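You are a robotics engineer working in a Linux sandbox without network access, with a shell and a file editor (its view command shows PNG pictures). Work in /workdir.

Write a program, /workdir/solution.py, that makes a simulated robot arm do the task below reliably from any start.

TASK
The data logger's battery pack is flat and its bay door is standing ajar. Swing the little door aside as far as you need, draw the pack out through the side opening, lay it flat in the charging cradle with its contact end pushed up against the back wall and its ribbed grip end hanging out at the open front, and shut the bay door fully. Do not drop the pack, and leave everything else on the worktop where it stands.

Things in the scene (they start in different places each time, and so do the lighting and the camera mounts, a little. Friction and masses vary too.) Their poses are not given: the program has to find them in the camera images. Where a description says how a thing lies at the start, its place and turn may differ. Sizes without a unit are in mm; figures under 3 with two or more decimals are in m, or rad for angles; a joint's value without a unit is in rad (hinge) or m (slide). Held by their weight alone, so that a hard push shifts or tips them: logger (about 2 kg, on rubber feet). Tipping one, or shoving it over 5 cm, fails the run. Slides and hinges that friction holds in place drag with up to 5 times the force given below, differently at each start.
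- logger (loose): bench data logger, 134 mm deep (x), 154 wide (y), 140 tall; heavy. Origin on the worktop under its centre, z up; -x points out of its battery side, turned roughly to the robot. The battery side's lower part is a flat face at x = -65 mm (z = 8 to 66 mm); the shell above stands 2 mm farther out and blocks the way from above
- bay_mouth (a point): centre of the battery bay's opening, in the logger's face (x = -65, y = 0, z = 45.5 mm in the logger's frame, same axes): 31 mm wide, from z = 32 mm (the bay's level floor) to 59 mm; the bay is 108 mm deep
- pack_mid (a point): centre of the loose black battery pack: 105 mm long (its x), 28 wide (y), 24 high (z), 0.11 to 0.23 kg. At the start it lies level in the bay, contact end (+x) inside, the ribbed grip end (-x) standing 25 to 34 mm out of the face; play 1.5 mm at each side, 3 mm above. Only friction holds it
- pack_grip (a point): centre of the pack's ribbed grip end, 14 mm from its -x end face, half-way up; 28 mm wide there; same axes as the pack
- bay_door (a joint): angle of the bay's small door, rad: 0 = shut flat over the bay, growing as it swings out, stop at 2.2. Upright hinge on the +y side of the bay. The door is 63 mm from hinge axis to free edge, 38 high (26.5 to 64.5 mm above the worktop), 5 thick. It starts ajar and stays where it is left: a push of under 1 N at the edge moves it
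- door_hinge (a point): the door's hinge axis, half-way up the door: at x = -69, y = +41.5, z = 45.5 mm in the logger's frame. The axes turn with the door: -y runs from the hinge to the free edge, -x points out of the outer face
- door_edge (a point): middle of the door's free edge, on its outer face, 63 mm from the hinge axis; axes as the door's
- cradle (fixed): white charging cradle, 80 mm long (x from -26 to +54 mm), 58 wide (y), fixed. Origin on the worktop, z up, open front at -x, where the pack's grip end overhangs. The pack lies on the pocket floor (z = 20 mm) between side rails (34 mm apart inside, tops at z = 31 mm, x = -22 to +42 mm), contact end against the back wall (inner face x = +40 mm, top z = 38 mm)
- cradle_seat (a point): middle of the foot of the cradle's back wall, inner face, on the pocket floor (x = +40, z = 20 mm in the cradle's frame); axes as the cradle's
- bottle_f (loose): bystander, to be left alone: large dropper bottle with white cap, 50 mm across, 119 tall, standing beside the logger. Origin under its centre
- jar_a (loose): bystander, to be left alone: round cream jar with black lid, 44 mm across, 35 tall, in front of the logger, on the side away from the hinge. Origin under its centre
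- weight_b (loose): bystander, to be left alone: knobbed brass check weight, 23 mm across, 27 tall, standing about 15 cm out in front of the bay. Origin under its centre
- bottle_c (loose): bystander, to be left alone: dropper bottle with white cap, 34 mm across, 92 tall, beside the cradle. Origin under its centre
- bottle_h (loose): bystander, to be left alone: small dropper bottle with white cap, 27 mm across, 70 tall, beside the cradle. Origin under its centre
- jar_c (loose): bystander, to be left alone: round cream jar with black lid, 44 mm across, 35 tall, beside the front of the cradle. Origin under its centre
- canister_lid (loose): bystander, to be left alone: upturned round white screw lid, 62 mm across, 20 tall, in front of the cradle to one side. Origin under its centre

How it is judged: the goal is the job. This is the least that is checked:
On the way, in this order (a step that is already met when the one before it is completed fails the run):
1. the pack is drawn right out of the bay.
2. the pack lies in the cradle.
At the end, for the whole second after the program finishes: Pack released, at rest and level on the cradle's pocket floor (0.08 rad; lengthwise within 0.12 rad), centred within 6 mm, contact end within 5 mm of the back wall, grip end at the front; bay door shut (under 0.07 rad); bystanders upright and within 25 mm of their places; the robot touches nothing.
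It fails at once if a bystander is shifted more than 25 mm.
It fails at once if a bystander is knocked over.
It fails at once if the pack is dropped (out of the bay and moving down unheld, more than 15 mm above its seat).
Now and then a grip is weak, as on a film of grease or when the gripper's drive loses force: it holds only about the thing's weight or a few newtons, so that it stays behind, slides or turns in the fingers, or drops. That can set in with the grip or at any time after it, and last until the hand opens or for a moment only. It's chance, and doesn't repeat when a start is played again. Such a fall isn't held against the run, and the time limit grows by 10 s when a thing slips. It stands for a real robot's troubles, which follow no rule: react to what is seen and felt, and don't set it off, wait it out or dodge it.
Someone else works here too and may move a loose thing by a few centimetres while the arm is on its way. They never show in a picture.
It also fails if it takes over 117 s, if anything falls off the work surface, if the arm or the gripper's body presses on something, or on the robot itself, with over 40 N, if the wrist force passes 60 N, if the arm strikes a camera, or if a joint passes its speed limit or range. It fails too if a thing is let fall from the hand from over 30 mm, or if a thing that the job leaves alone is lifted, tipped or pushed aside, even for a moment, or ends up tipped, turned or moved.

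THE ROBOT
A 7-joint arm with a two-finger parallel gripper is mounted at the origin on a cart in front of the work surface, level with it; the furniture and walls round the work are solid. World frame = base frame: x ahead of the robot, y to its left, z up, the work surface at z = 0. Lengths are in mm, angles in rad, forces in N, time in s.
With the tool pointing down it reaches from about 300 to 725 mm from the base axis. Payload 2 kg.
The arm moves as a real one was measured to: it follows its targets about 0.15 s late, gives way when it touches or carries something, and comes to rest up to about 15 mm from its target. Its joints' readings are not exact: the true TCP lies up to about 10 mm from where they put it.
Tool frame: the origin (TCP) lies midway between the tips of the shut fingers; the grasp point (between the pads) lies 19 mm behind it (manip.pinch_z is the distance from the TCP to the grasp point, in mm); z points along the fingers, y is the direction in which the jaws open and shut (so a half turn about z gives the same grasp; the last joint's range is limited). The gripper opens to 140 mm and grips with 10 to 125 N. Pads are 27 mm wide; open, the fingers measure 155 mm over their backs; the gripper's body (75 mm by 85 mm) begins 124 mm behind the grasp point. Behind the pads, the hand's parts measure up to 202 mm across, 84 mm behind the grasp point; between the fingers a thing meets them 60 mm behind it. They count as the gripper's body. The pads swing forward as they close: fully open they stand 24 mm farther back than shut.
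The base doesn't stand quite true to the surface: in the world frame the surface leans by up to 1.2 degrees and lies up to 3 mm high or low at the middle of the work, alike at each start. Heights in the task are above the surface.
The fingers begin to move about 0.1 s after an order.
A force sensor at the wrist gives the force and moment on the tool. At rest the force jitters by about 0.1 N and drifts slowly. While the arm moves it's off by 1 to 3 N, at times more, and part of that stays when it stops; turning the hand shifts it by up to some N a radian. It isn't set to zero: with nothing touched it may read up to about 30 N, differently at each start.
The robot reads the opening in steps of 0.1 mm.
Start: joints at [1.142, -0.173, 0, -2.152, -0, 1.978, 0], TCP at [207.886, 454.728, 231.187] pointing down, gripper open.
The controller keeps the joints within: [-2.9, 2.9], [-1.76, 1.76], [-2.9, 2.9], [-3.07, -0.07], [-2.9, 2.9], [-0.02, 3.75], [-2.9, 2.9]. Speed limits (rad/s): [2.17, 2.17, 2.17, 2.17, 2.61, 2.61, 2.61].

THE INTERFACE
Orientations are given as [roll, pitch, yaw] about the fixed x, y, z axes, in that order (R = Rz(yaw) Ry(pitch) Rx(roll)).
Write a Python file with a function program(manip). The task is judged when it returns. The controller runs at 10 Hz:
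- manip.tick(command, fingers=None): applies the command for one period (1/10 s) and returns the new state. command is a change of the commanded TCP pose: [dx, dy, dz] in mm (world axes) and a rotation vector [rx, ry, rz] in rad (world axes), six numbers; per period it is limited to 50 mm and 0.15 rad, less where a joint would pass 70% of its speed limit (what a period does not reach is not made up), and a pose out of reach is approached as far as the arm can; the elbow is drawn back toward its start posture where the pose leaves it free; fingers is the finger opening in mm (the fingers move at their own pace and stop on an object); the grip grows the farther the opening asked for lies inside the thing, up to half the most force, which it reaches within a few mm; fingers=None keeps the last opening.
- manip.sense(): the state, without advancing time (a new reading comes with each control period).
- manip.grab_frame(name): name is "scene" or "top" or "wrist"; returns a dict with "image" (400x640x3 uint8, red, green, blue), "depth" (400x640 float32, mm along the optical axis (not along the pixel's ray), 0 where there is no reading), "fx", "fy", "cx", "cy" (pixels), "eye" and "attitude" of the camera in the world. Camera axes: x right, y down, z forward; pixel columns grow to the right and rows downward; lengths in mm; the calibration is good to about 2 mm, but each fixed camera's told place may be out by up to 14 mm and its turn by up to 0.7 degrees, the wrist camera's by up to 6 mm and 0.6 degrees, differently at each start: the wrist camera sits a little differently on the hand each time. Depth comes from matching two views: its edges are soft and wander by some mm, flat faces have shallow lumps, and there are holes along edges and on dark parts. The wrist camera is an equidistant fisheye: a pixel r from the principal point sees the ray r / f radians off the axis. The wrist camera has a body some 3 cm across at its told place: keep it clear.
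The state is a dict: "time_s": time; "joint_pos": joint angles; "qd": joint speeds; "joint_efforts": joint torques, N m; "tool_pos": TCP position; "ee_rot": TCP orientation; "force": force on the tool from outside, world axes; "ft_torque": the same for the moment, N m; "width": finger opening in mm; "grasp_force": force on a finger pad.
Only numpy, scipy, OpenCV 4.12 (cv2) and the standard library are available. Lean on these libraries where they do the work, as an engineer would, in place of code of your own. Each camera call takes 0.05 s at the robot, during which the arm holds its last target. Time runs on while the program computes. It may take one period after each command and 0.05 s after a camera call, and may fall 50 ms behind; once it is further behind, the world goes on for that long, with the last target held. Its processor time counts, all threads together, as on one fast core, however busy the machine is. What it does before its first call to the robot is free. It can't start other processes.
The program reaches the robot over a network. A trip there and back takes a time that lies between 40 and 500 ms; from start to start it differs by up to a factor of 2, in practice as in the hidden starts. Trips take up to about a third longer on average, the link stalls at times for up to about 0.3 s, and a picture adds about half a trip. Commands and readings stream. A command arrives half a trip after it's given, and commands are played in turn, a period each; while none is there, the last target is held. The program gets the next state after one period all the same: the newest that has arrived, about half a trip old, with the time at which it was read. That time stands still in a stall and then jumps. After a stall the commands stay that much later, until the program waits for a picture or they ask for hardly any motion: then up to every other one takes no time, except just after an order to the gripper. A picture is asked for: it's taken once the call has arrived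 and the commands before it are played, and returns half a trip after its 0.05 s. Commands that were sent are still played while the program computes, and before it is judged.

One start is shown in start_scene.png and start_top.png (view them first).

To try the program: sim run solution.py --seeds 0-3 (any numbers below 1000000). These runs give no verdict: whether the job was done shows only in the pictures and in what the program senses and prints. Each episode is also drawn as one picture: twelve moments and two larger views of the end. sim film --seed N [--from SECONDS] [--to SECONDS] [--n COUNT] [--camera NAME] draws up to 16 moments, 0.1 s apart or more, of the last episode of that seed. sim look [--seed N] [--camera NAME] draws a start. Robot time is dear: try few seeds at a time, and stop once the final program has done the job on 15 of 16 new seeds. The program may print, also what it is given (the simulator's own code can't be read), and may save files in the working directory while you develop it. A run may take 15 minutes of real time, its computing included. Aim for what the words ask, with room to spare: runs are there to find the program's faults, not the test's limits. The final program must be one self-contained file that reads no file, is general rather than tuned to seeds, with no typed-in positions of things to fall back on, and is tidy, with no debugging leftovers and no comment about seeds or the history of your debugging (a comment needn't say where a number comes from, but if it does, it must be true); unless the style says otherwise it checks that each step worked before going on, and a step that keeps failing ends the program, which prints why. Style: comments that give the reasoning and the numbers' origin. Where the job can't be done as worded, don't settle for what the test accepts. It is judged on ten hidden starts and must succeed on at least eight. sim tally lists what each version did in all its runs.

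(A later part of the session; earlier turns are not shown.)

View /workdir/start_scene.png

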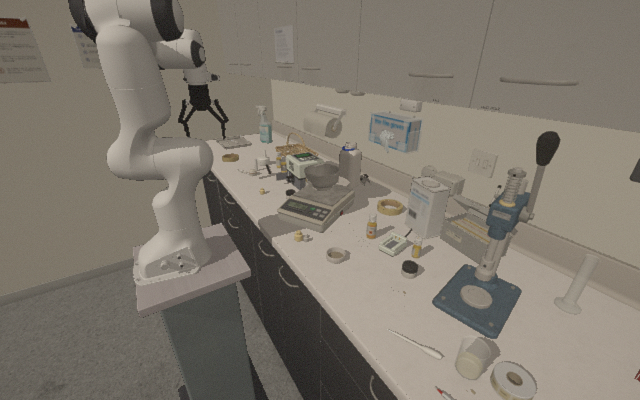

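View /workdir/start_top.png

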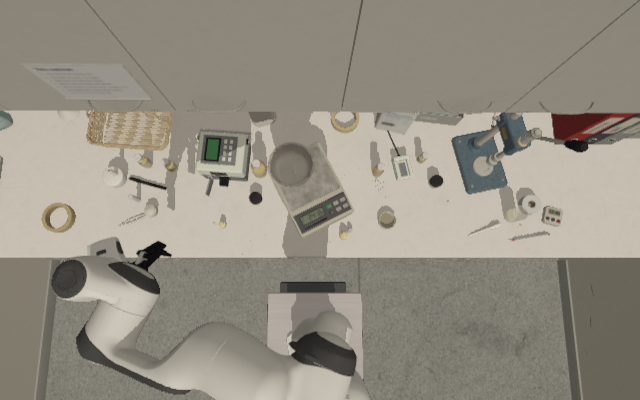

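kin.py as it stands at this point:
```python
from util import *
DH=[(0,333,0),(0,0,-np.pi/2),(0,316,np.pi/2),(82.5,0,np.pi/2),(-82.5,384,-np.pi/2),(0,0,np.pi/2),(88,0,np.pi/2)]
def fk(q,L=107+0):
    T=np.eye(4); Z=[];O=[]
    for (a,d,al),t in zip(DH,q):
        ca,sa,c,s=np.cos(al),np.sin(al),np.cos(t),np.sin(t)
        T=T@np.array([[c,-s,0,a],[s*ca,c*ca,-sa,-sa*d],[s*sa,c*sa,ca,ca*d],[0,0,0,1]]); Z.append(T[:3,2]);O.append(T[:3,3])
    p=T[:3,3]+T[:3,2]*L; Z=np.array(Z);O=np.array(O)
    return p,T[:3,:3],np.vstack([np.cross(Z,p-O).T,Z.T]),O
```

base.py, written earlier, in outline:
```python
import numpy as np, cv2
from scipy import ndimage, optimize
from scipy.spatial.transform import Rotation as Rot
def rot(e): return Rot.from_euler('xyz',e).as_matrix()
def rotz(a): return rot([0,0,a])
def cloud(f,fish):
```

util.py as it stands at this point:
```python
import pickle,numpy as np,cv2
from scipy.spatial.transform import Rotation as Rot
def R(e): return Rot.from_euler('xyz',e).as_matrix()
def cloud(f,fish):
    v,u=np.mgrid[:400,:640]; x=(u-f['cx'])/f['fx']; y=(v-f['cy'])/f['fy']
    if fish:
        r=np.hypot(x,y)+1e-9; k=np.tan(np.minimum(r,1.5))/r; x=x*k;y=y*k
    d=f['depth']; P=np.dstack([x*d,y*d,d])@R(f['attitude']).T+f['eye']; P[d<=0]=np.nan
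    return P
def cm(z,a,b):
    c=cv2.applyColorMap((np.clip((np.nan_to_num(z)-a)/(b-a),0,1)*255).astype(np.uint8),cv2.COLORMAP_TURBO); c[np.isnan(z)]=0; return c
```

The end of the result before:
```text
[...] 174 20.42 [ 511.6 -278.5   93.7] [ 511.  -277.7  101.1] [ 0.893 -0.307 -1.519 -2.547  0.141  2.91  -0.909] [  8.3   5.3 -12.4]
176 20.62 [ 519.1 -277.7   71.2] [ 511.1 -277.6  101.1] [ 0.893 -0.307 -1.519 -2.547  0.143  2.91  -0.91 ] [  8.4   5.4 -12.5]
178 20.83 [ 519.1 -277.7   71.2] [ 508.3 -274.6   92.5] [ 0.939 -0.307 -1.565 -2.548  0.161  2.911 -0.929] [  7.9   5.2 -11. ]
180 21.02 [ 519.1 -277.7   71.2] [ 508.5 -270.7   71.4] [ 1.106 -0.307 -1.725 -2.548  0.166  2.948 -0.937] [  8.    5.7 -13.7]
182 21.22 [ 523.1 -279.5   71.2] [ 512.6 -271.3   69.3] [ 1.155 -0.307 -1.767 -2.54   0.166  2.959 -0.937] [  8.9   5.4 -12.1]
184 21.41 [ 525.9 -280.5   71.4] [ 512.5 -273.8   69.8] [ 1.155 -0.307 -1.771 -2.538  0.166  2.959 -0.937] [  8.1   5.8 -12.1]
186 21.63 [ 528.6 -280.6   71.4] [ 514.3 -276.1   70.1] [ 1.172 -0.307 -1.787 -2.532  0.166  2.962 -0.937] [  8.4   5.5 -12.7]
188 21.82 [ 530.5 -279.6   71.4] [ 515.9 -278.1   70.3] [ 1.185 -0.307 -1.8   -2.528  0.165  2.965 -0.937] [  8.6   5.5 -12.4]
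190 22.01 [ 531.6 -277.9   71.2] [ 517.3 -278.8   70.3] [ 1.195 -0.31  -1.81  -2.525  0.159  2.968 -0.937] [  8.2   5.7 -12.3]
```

```bash
cd /workdir; cat > fitik.py <<'E'
from kin import *
from scipy.optimize import least_squares
np.set_printoptions(precision=3,suppress=True,linewidth=200)
LT=107+243.866; q0=np.array([1.142,-0.173,0,-2.152,0,1.978,0])
def ik(q,p,Rm,w,cap):
    _,_,J,_=fk(q,LT); J[:3]/=1000; N=np.eye(7)-np.linalg.pinv(J)@J
    d=N@(w*(q0-q)); n=np.linalg.norm(d); q=q+d*min(1,cap/(n+1e-9))
    for i in range(3):
        a,b,J,_=fk(q,LT); J[:3]/=1000
        q=q+np.linalg.pinv(J)@np.r_[(p-a)/1000,Rot.from_matrix(Rm@b.T).as_rotvec()]
    return q
if __name__=='__main__':
  logs=[pickle.load(open(f'd/p1_{i}.pkl','rb'))[2] for i in range(2)]
  def res(x):
    r=[]
    for log in logs:
        q=q0.copy();Q=[]
        for cp,cR,s in log: q=ik(q,cp,cR,x[:7],x[7]);Q.append(q)
        Q=np.array(Q); M=np.array([s['joint_pos'] for _,_,s in log])
        r.append((Q[:-5]-M[5:]).ravel())
    return np.concatenate(r)
  o=least_squares(res,np.r_[0,[.03]*5,0,.05],loss='soft_l1',f_scale=.03,max_nfev=25,diff_step=None); print(o.x,np.std(o.fun)); print(o.fun.reshape(-1,7)[::12])
E
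time python3 fitik.py
```

```text
[ 0.004  0.057  0.044  0.585  0.03  -0.105 -0.007  0.05 ] 0.027228870662160898
[[ 0.    -0.001  0.    -0.001 -0.002  0.003 -0.003]
 [-0.006 -0.007  0.011 -0.002  0.014  0.021 -0.043]
 [-0.004  0.012  0.008  0.016 -0.018 -0.019  0.018]
 [-0.004 -0.003  0.004 -0.003 -0.025  0.017  0.024]
 [ 0.009 -0.013 -0.012 -0.017 -0.028  0.031  0.027]
 [ 0.015 -0.019 -0.018 -0.02  -0.001  0.024  0.007]
 [ 0.02  -0.019 -0.023 -0.02   0.001  0.025  0.005]
 [ 0.006 -0.004 -0.004  0.005  0.02  -0.012 -0.022]
 [ 0.04  -0.003 -0.014 -0.001 -0.023  0.03   0.021]
 [ 0.075 -0.031 -0.009 -0.018 -0.052  0.009  0.078]
 [-0.023  0.049  0.036 -0.017  0.051  0.059 -0.024]
 [ 0.022  0.013 -0.017  0.009  0.006  0.022 -0.011]
 [-0.025 -0.014  0.025  0.024 -0.051 -0.01   0.034]
 [ 0.025  0.004 -0.028  0.006 -0.014  0.019  0.005]
 [ 0.018  0.012 -0.019  0.004 -0.001  0.009 -0.006]
 [ 0.03  -0.008 -0.024  0.007  0.036  0.02  -0.037]
 [ 0.003 -0.019  0.002 -0.018 -0.009  0.024  0.006]
 [ 0.015 -0.039 -0.005 -0.035 -0.021  0.048  0.013]
 [ 0.007 -0.062 -0.023 -0.024 -0.031 -0.013  0.   ]
 [-0.05   0.088  0.041 -0.008  0.069  0.073 -0.073]
 [-0.021  0.043  0.02   0.003  0.046  0.029 -0.043]
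 [ 0.04  -0.011 -0.053  0.016 -0.031  0.019  0.006]
 [ 0.013  0.006 -0.016  0.004 -0.019  0.023  0.005]
 [ 0.005  0.002 -0.012  0.006 -0.002 -0.015 -0.01 ]
 [ 0.035  0.003 -0.045  0.016 -0.017 -0.019  0.001]
 [-0.     0.     0.003  0.    -0.031 -0.014  0.032]
 [-0.028 -0.026  0.008 -0.018  0.021  0.026 -0.008]
 [-0.028 -0.015  0.011 -0.009  0.043  0.017 -0.025]
 [-0.018  0.028  0.001  0.007 -0.022  0.028  0.018]
 [-0.022  0.015  0.019  0.012 -0.01   0.009  0.014]
 [-0.094 -0.004  0.089  0.017 -0.014  0.034  0.021]
 [-0.074 -0.048  0.071  0.017  0.028  0.048 -0.018]
 [-0.066 -0.007  0.064  0.005 -0.     0.021 -0.007]
 [-0.077 -0.039  0.072  0.02   0.001  0.05   0.001]]

real	0m25.336s
user	0m27.306s
sys	0m0.056s
```

```bash
cd /workdir; cat > fit2.py <<'E'
from fitik import *
import itertools
logs=[pickle.load(open(f'd/p1_{i}.pkl','rb'))[2] for i in range(2)]
def res(w):
    r=[]
    for log in logs:
        q=q0.copy();Q=[]
        for cp,cR,s in log: q=ik(q,cp,cR,w,1);Q.append(q)
        Q=np.array(Q); M=np.array([s['joint_pos'] for _,_,s in log])
        r.append((Q[:-5]-M[5:]))
    return np.abs(np.concatenate(r)).mean()
for m in ([0,0,1,0,0,0,0],[0,1,1,1,0,0,0],[0,1,1,1,1,1,0],[0,1,1,1,1,0,0],[0,0,1,0,1,0,0],[1,1,1,1,1,1,1]):
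    print(m,[round(res(np.array(m)*k),4) for k in (.02,.03,.04,.05,.07,.1)])
E
python3 fit2.py
```

```text
[0, 0, 1, 0, 0, 0, 0] [np.float64(0.2655), np.float64(0.2313), np.float64(0.1946), np.float64(0.0938), np.float64(0.0465), np.float64(0.0799)]
[0, 1, 1, 1, 0, 0, 0] [np.float64(0.2004), np.float64(0.0834), np.float64(0.0476), np.float64(0.0499), np.float64(0.0798), np.float64(0.2406)]
[0, 1, 1, 1, 1, 1, 0] [np.float64(0.1616), np.float64(0.0559), np.float64(0.0415), np.float64(0.0666), np.float64(0.2195), np.float64(0.2701)]
[0, 1, 1, 1, 1, 0, 0] [np.float64(0.1534), np.float64(0.0537), np.float64(0.1232), np.float64(0.1433), np.float64(0.2292), np.float64(0.2738)]
[0, 0, 1, 0, 1, 0, 0] [np.float64(0.1799), np.float64(0.1447), np.float64(0.1268), np.float64(0.1312), np.float64(0.2066), np.float64(0.2575)]
[1, 1, 1, 1, 1, 1, 1] [np.float64(0.2466), np.float64(0.2345), np.float64(0.2296), np.float64(0.2287), np.float64(0.2317), np.float64(0.2387)]
```

```bash
cd /workdir; cat > ex.py <<'E'
from fitik import *
from base import survey,rotz,rot
W=np.array([0.004,0.057,0.044,0.04,0.03,-0.105,-0.007])
def tool(yaw,t): return rotz(yaw)@rot([0,-t,0])@rot([np.pi,0,0])
def at(o,p): return np.array([o[0],o[1],0])+rotz(o[2])@p
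import sys
S=[survey(pickle.load(open(f'd/start_{i}.pkl','rb'))['top'])[:2] for i in range(10)]
for t,xm in ((.3,None),(.3,520),(.2,520)):
  print(t,xm)
  for L,C in S:
    q=q0.copy(); p,Rm=fk(q,LT)[:2]; ms=[9]; out=[]
    def go(P,RR,hold=10):
        global q,p,Rm
        d=np.r_[P-p,Rot.from_matrix(RR@Rm.T).as_rotvec()];n=int(max(np.linalg.norm(d[:3])/14,np.linalg.norm(d[3:])/.06,3))
        for k in range(n+hold):
            if k<n: p=p+d[:3]/n; Rm=Rot.from_rotvec(d[3:]/n).as_matrix()@Rm
            q=ik(q,p,Rm,W,.05)
        J=fk(q,LT)[2];J[:3]/=1000; return '%5.2f %5.2f %5.2f s%.2f|'%(q[1],q[2],q[4],np.linalg.svd(J)[1][-1])
    def via(z):
        if xm: go(np.array([xm,50,z]),tool(0,t),0)
    if L[1]<0: via(230)
    go(at(L,[-140,0,150]),tool(L[2],t),20); go(at(L,[-120,0,60]),tool(L[2],t),60)
    out.append(go(at(L,[-80,0,35]),tool(L[2],t))); out.append(go(at(L,[-175,0,35]),tool(L[2],t)))
    go(at(L,[-175,0,190]),tool(L[2],t),0); via(190); go(at(C,[-70,0,190]),tool(C[2],t),0)
    go(at(C,[-70,0,80]),tool(C[2],t),20); out.append(go(at(C,[-50,0,25]),tool(C[2],t),30))
    go(at(C,[-70,0,190]),tool(C[2],t),10); via(190); go(at(L,[-140,0,190]),tool(L[2],t),10)
    out.append(go(at(L,[-100,40,40]),tool(L[2],t),30))
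    print('%4d'%L[1],*out)
E
python3 ex.py
```

```text
0.3 None
 381  0.31 -0.16 -0.40 s0.19|  0.22 -0.13 -0.46 s0.20|  0.23 -0.11  0.54 s0.16|  0.36  0.01 -0.46 s0.19|
-217  0.01 -0.27  0.59 s0.13| -0.13 -0.34  0.52 s0.11|  0.34 -0.08 -0.35 s0.18| -0.14 -0.47  0.47 s0.09|
 342  0.33 -0.17 -0.37 s0.18|  0.21 -0.16 -0.46 s0.19|  0.16 -0.17  0.50 s0.12|  0.37 -0.01 -0.44 s0.19|
-258  0.10 -0.18  0.54 s0.13| -0.09 -0.24  0.55 s0.10|  0.25 -0.03 -0.50 s0.19| -0.01 -0.37  0.50 s0.09|
 330  0.28 -0.17 -0.39 s0.18|  0.15 -0.16 -0.49 s0.19|  0.20 -0.12  0.44 s0.14|  0.32 -0.01 -0.45 s0.19|
-341  0.13 -0.16  0.54 s0.14| -0.05 -0.21  0.57 s0.11|  0.36 -0.08 -0.43 s0.19|  0.02 -0.35  0.52 s0.10|
 378  0.21 -0.13 -0.44 s0.18|  0.06 -0.10 -0.55 s0.17|  0.36 -0.03  0.36 s0.18|  0.23  0.04 -0.49 s0.19|
-256  0.06 -0.22  0.46 s0.11| -0.16 -0.27  0.42 s0.08|  0.26 -0.07 -0.35 s0.17| -0.03 -0.31  0.35 s0.08|
-240  0.07 -0.19  0.35 s0.10| -0.17 -0.23  0.30 s0.08|  0.42 -0.11 -0.31 s0.18| -0.02 -0.27  0.23 s0.09|
 357  0.19 -0.11 -0.37 s0.16| -0.00 -0.10 -0.54 s0.13|  0.30 -0.04  0.47 s0.18|  0.19  0.04 -0.45 s0.17|
0.3 520
 381  0.31 -0.16 -0.40 s0.19|  0.22 -0.13 -0.46 s0.20|  0.23 -0.10  0.53 s0.16|  0.36  0.00 -0.45 s0.19|
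-217  0.01 -0.27  0.59 s0.13| -0.13 -0.35  0.52 s0.11|  0.35 -0.09 -0.35 s0.18| -0.14 -0.47  0.47 s0.09|
 342  0.33 -0.17 -0.37 s0.18|  0.21 -0.16 -0.46 s0.19|  0.16 -0.15  0.49 s0.13|  0.37 -0.02 -0.43 s0.19|
-258  0.10 -0.19  0.54 s0.13| -0.09 -0.24  0.55 s0.10|  0.25 -0.05 -0.49 s0.19| -0.01 -0.35  0.50 s0.10|
 330  0.28 -0.17 -0.39 s0.18|  0.15 -0.16 -0.49 s0.19|  0.20 -0.11  0.43 s0.14|  0.32 -0.01 -0.45 s0.19|
-341  0.13 -0.16  0.54 s0.14| -0.05 -0.21  0.57 s0.11|  0.36 -0.09 -0.42 s0.19|  0.02 -0.32  0.52 s0.11|
 378  0.21 -0.13 -0.44 s0.18|  0.06 -0.10 -0.55 s0.17|  0.36 -0.03  0.35 s0.18|  0.23  0.03 -0.49 s0.19|
-256  0.06 -0.22  0.46 s0.11| -0.16 -0.27  0.42 s0.08|  0.26 -0.08 -0.34 s0.17| -0.03 -0.30  0.35 s0.08|
-240  0.07 -0.19  0.35 s0.10| -0.17 -0.23  0.30 s0.08|  0.42 -0.11 -0.30 s0.18| -0.02 -0.26  0.23 s0.09|
 357  0.19 -0.11 -0.37 s0.16| -0.00 -0.10 -0.54 s0.13|  0.30 -0.04  0.46 s0.18|  0.19  0.03 -0.45 s0.17|
0.2 520
 381  0.33 -0.10 -0.24 s0.19|  0.22 -0.08 -0.29 s0.20|  0.26 -0.13  0.32 s0.21|  0.38  0.02 -0.29 s0.18|
-217  0.02 -0.20  0.35 s0.17| -0.12 -0.27  0.31 s0.14|  0.38 -0.03 -0.19 s0.19| -0.11 -0.33  0.27 s0.13|
 342  0.35 -0.11 -0.21 s0.19|  0.22 -0.09 -0.28 s0.20|  0.19 -0.18  0.27 s0.18|  0.39  0.01 -0.27 s0.18|
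-258  0.13 -0.16  0.30 s0.18| -0.06 -0.20  0.29 s0.15|  0.27 -0.01 -0.29 s0.20|  0.02 -0.27  0.26 s0.15|
 330  0.31 -0.11 -0.21 s0.19|  0.17 -0.09 -0.29 s0.20|  0.23 -0.15  0.24 s0.20|  0.34  0.01 -0.27 s0.19|
-341  0.16 -0.15  0.30 s0.19| -0.03 -0.19  0.31 s0.15|  0.38 -0.04 -0.25 s0.19|  0.05 -0.27  0.28 s0.15|
 378  0.23 -0.09 -0.23 s0.20|  0.08 -0.06 -0.32 s0.20|  0.39 -0.08  0.22 s0.19|  0.26  0.04 -0.29 s0.20|
-256  0.09 -0.17  0.23 s0.17| -0.13 -0.20  0.19 s0.14|  0.29 -0.02 -0.18 s0.20| -0.00 -0.24  0.17 s0.15|
-240  0.10 -0.16  0.17 s0.17| -0.14 -0.18  0.12 s0.14|  0.45 -0.05 -0.17 s0.18|  0.01 -0.22  0.11 s0.15|
 357  0.22 -0.09 -0.17 s0.20|  0.02 -0.07 -0.27 s0.19|  0.33 -0.09  0.29 s0.20|  0.22  0.05 -0.24 s0.21|
```

```bash
cd /workdir; cat > t3.py <<'E'
from util import *
from base import rotz
def scat(P,col,ax,lim,sc=4):
    (a0,a1),(b0,b1)=lim; im=np.full((int((b1-b0)*sc),int((a1-a0)*sc),3),(90,40,40),np.uint8)
    for g in range(-300,300,10):
        if a0<=g<a1: im[:,int((g-a0)*sc)]=(130,70,70) if g else (0,0,255)
        if b0<g<=b1: im[int((b1-g)*sc),:]=(130,70,70) if g else (0,0,255)
    for p,c in zip(P,col): cv2.circle(im,(int((p[ax[0]]-a0)*sc),int((b1-p[ax[1]])*sc)),1,tuple(int(x) for x in c),-1)
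    return im
def plane(P):
    Q=P[np.isfinite(P[...,0])]; Q=Q[(abs(Q[:,2])<35)&(Q[:,0]>330)&(Q[:,0]<800)]; A=np.c_[Q[:,:2],np.ones(len(Q))];k=np.ones(len(Q),bool)
    for t in (10,5,3,2):
        c=np.linalg.lstsq(A[k],Q[k,2],rcond=None)[0]; k=abs(A@c-Q[:,2])<t
    print(c,np.std((A@c-Q[:,2])[k]));return c
if __name__=='__main__':
  rows=[]
  for i in range(2):
    L,C,log,fr=pickle.load(open(f'd/p1_{i}.pkl','rb'))
    r=[]
    for k,o,lim in ((1,L,(-150,-30)),(5,C,(-50,70))):
        f,s=fr[k]; P=cloud(f,1); c=plane(P); P[...,2]-=P[...,:2]@c[:2]+c[2]; P=(P-[o[0],o[1],0])@rotz(o[2])
        m=(P[...,2]>4)&(P[...,2]<95)&(abs(P[...,1])<90); 
        r.append(np.vstack([scat(P[m],cm(P[m][:,2:],0,80)[:,0],(0,1),(lim,(-70,70))),scat(P[m&(abs(P[...,1])<12)],f['image'][m&(abs(P[...,1])<12)][:,::-1]*1.3+20,(0,2),(lim,(0,100)))]))
    rows+=r
  cv2.imwrite('a.png',np.hstack(rows))
  rows=[]
  for i in range(2):
    L,C,log,fr=pickle.load(open(f'd/p1_{i}.pkl','rb'))
    for k in (5,6):
        f,s=fr[k];P=(cloud(f,1)-s['tool_pos'])@R(s['ee_rot']); m=(P[...,2]<15)&(P[...,2]>-130)&(f['image'].max(2)<60)
        rows.append(np.vstack([scat(P[m],cm(P[m][:,:1],-30,20)[:,0],(1,2),((-80,80),(-130,20)),3),scat(P[m],cm(P[m][:,1:2],-80,80)[:,0],(0,2),((-80,80),(-130,20)),3)]))
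  cv2.imwrite('a0.png',np.hstack(rows))
  rows=[]
  for i in range(2):
    L,C,log,fr=pickle.load(open(f'd/p1_{i}.pkl','rb'))
    rows.append(np.hstack([cv2.resize((255*(fr[k][0]['image'][150:290,255:415,::-1]/255)**.7).astype(np.uint8),None,fx=6,fy=6,interpolation=cv2.INTER_CUBIC) for k in (1,5)]))
  cv2.imwrite('a1.png',np.vstack(rows))
E
python3 t3.py
```

View /workdir/a.png

View /workdir/a0.png

View /workdir/a1.png

```text
[ 6.60795297e-03 -2.45757488e-02  1.19615525e+01] 0.8048512492723651
[ 0.00384368 -0.03474423 -1.55401459] 0.7956167608941658
[ 0.00622199 -0.03187582  0.86178701] 0.8042923356364504
[ 4.97941030e-03 -3.08595808e-02  8.04587210e+00] 0.8300080740860586
```

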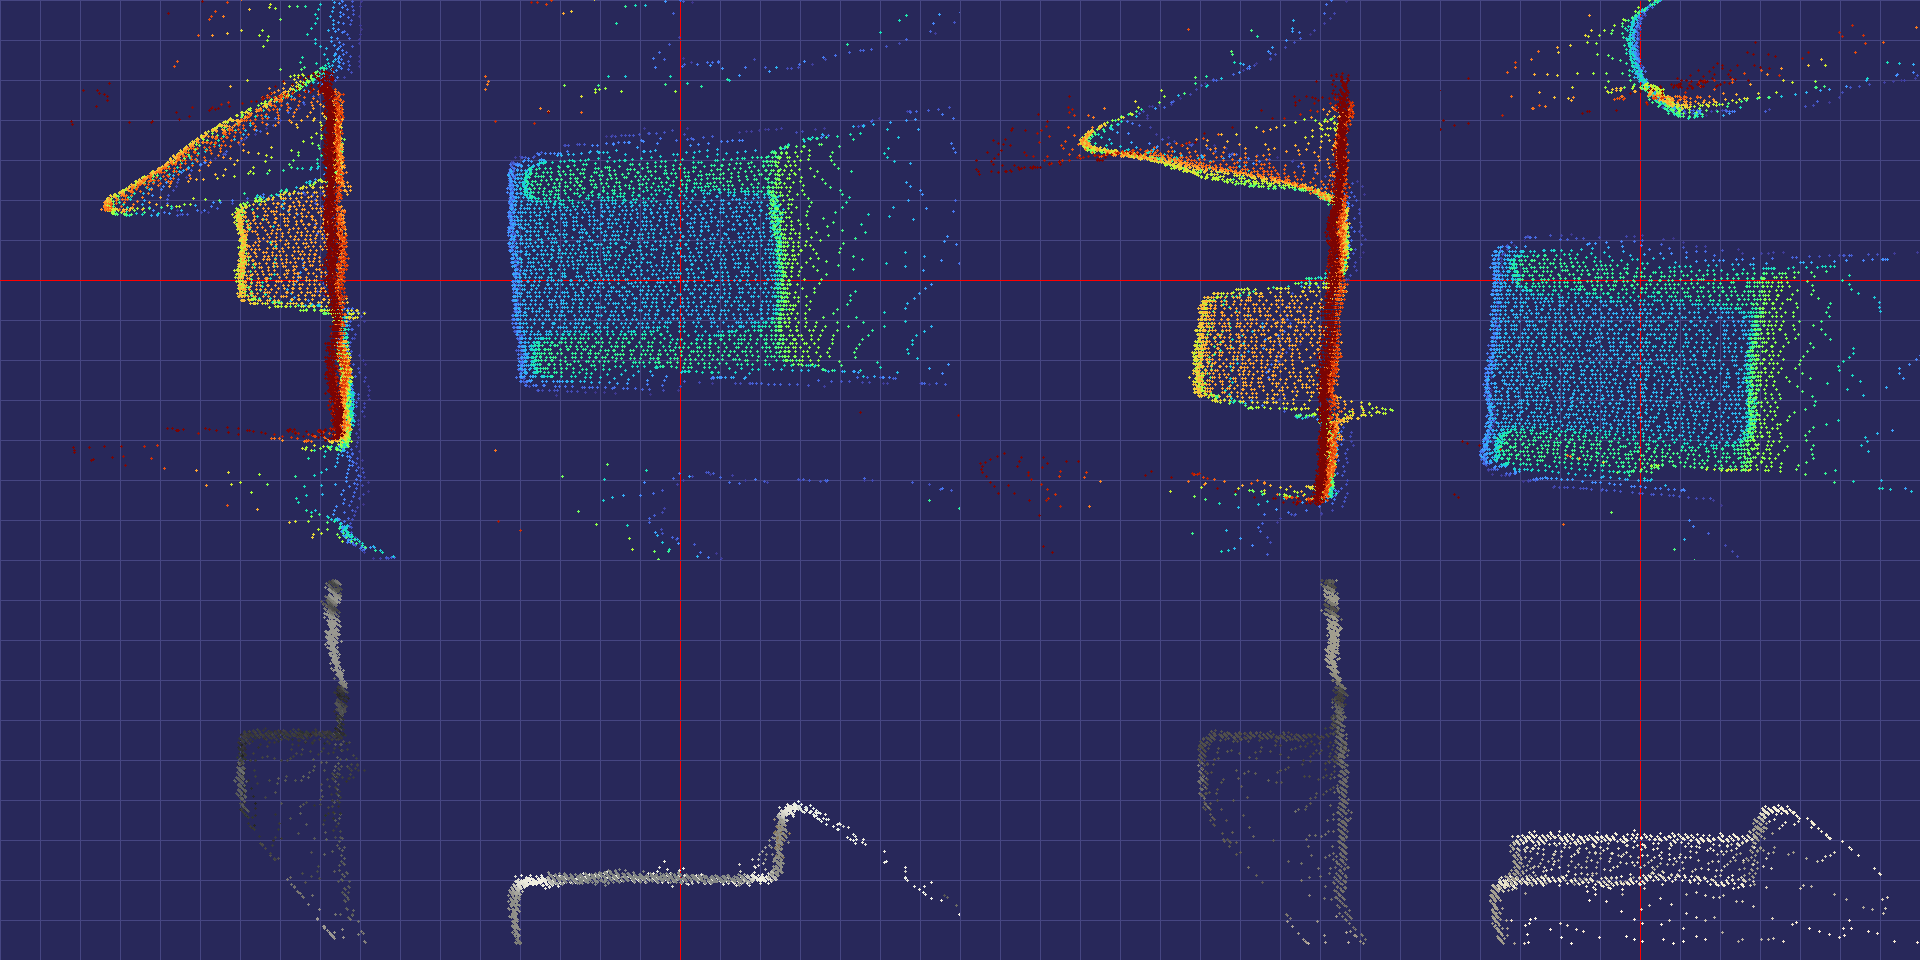

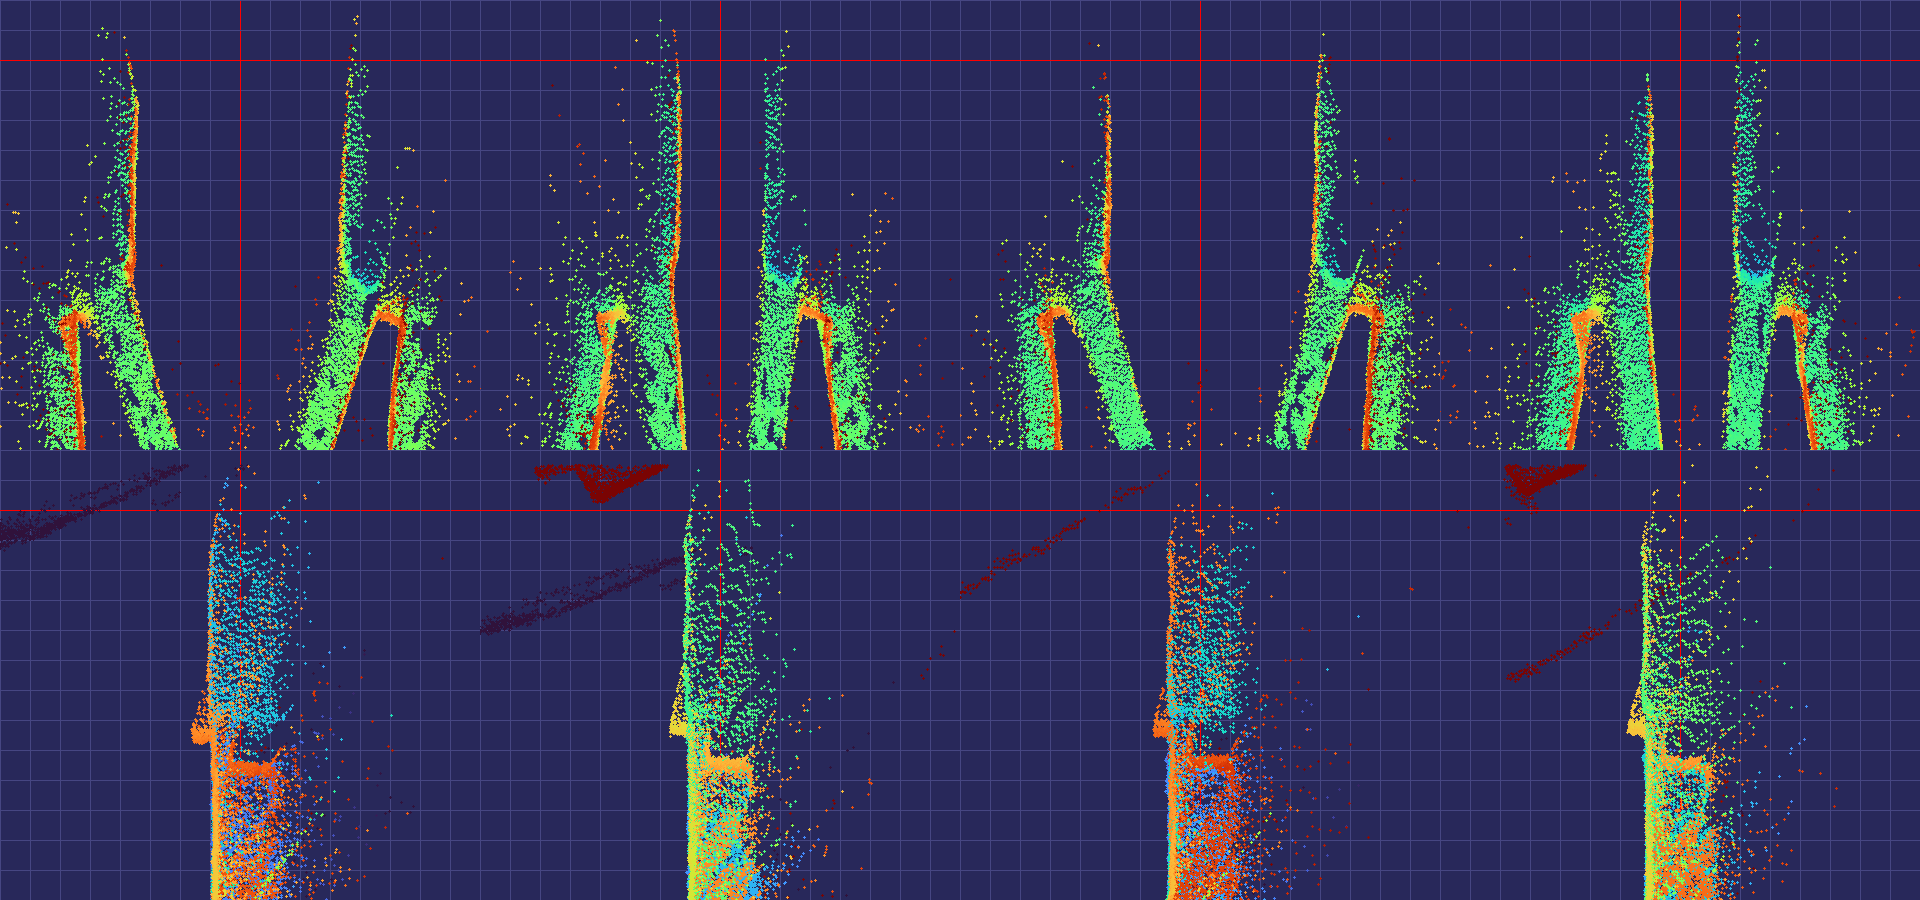

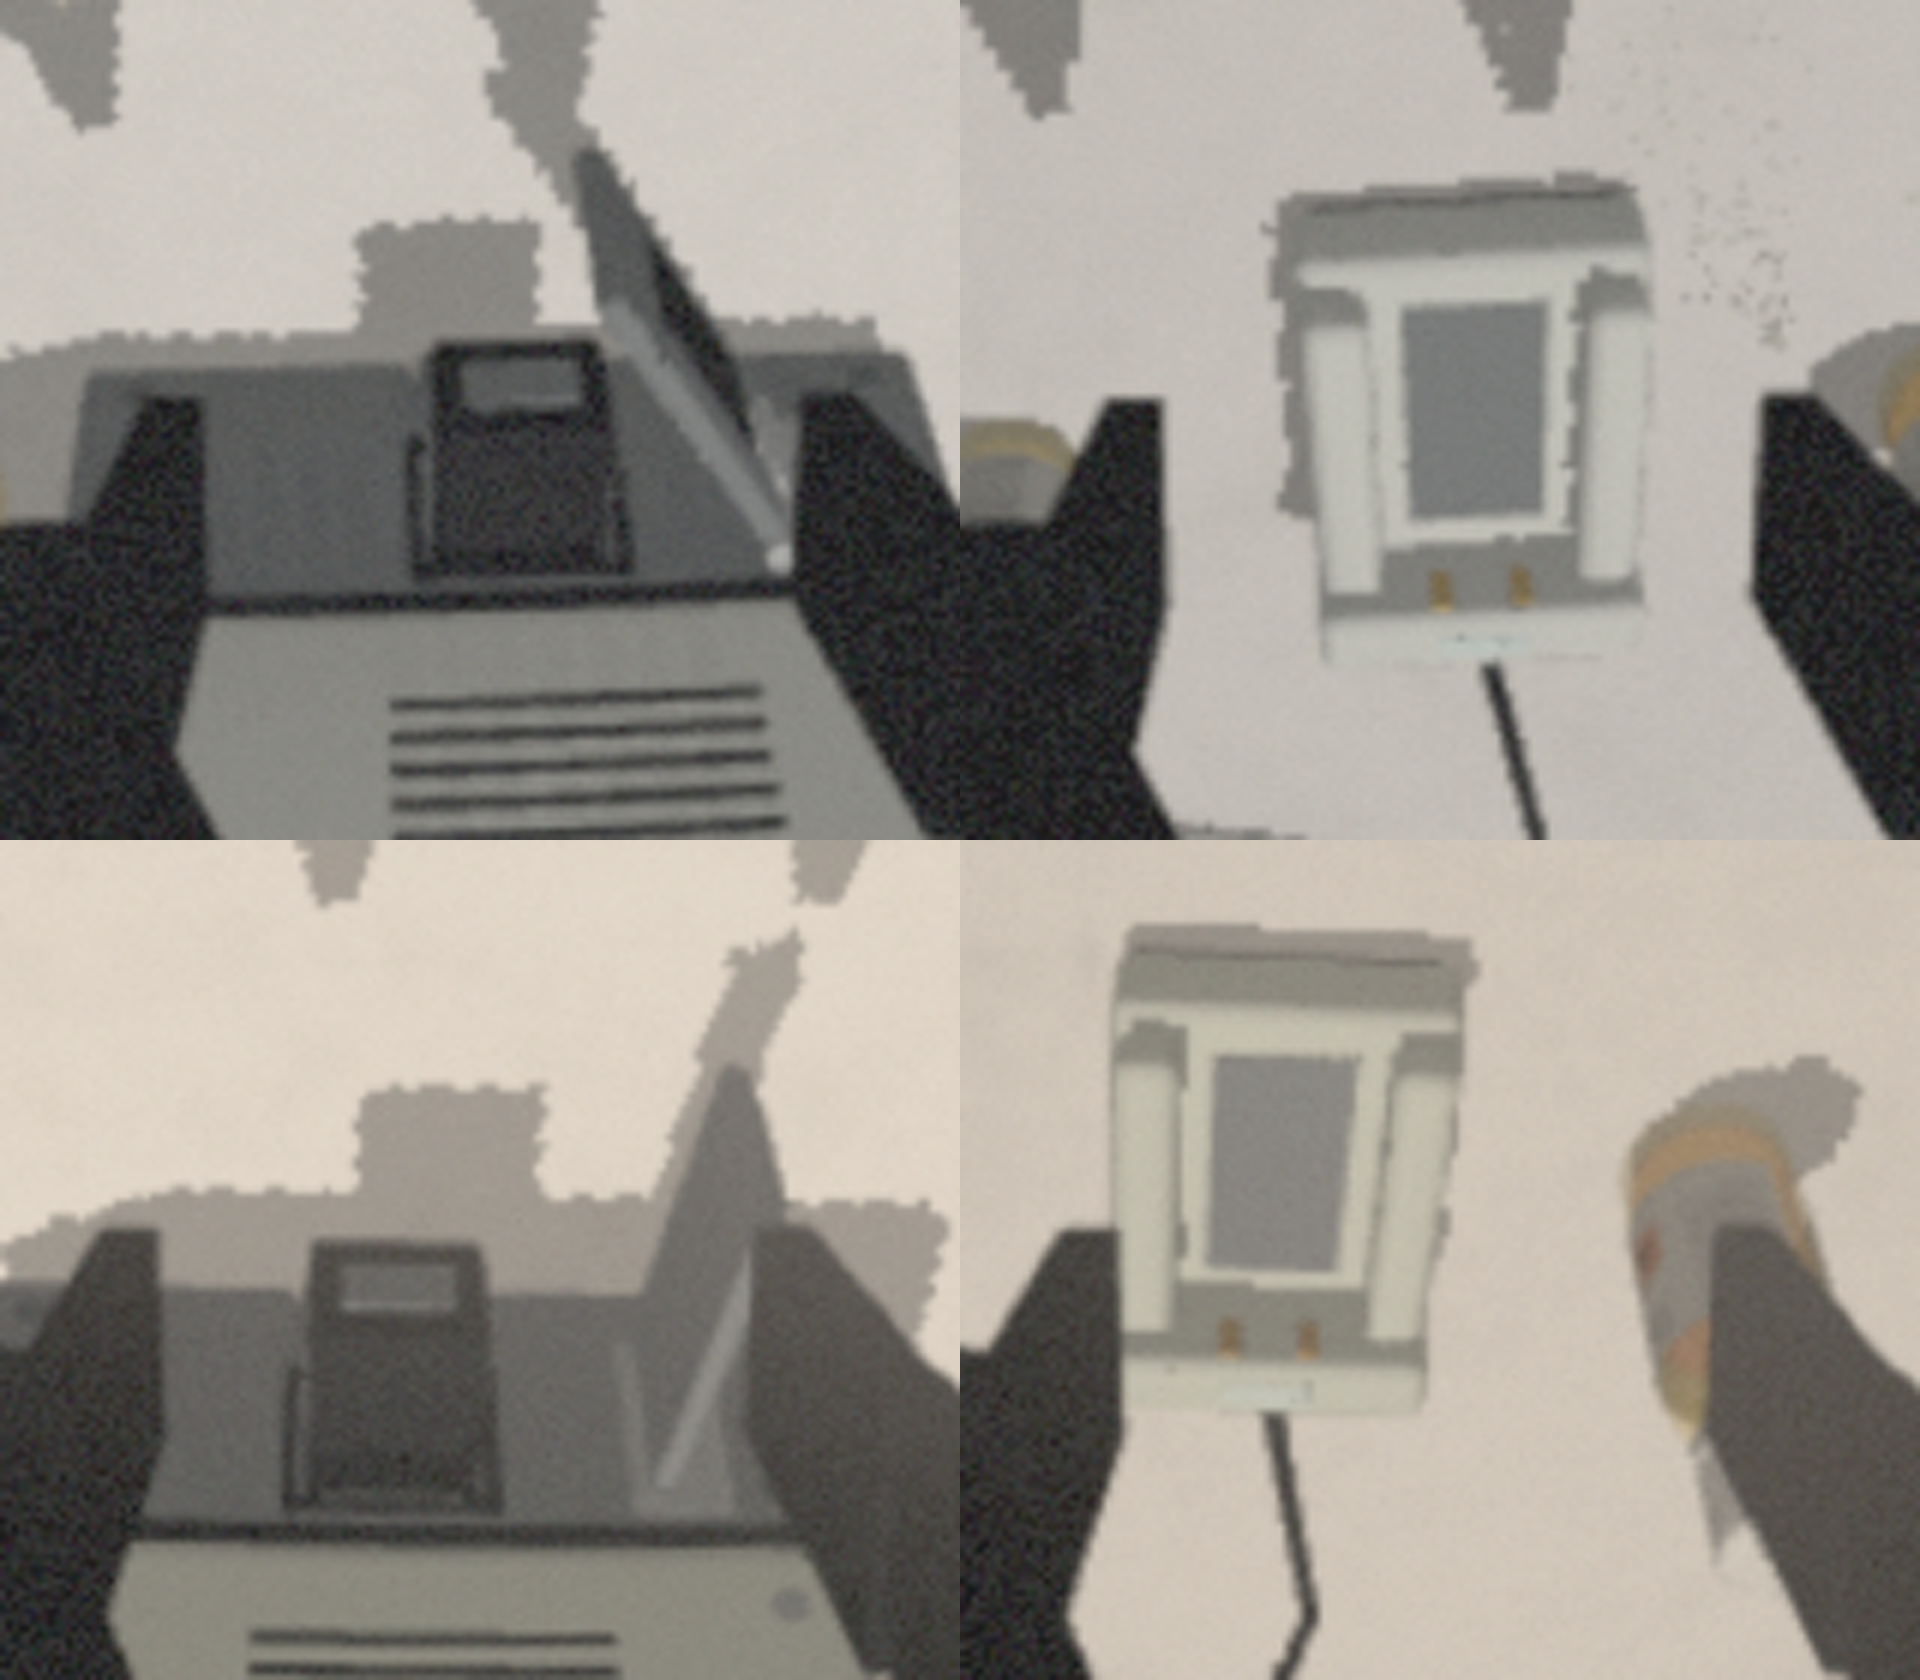

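```bash
cd /workdir; cat > t4.py <<'E'
from t3 import *
rows=[]
for i in range(2):
    d=pickle.load(open(f'd/start_{i}.pkl','rb'));f,s=d['wrist'],d['s']
    P=(cloud(f,1)-s['tool_pos'])@R(s['ee_rot']); m=(P[...,2]<15)&(P[...,2]>-170)
    rows.append(np.vstack([scat(P[m],cm(P[m][:,:1],-30,20)[:,0],(1,2),((-120,120),(-170,0)),4),scat(P[m],cm(P[m][:,1:2],-80,80)[:,0],(0,2),((-120,120),(-170,0)),4)]))
cv2.imwrite('a0.png',np.hstack(rows))
# tip corners
def ray(f,u,v):
    x=(u-f['cx'])/f['fx'];y=(v-f['cy'])/f['fy'];r=np.hypot(x,y);return np.array([x*np.sin(r)/r,y*np.sin(r)/r,np.cos(r)])
def corners(f,s):
    g=f['image'].astype(float).mean(2); Rt=R(s['ee_rot']); out=[]
    G=cv2.resize(g,None,fx=8,fy=8,interpolation=cv2.INTER_LINEAR)
    m=G[205*8:240*8]<85
    w=s['width']
    for sg in (-1,1):
        u0=int((335+sg*w*.76)*8); sub=m[:,u0-140:u0+140]
        rows_=np.where(sub.sum(1)>30)[0]; v=rows_[0]; cols=np.where(sub[v+20])[0]; u=cols.max()+1 if sg<0 else cols.min()
        out.append(Rt.T@R(f['attitude'])@ray(f,(u0-140+u)/8-.5,205+v/8-.5))
    e=Rt.T@(f['eye']-s['tool_pos']); a,b=[o/o[2] for o in out]; k=w/abs(a[1]-b[1])
    print(w,(e+k*a).round(1),(e+k*b).round(1))
for i in range(2):
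    d=pickle.load(open(f'd/start_{i}.pkl','rb'));corners(d['wrist'],d['s'])
    fr=pickle.load(open(f'd/p1_{i}.pkl','rb'))[3]
    for k in (4,5): corners(*fr[k])
E
python3 t4.py
```

View /workdir/a0.png

```text
139.996 [ -9.6  69.2 -25.8] [-10.8 -70.8 -25.8]
69.93599999999999 [-1.7 34.  23.4] [-10.6 -35.9  23.4]
69.93599999999999 [-9.6 34.9 -6.6] [-10.2 -35.   -6.6]
139.996 [-10.3  74.6 -25.5] [-11.5 -65.4 -25.5]
69.93599999999999 [-12.2  40.8  -6.2] [-13.5 -29.1  -6.2]
69.93599999999999 [-2.7 42.  21.9] [ -4.2 -28.   21.9]
```

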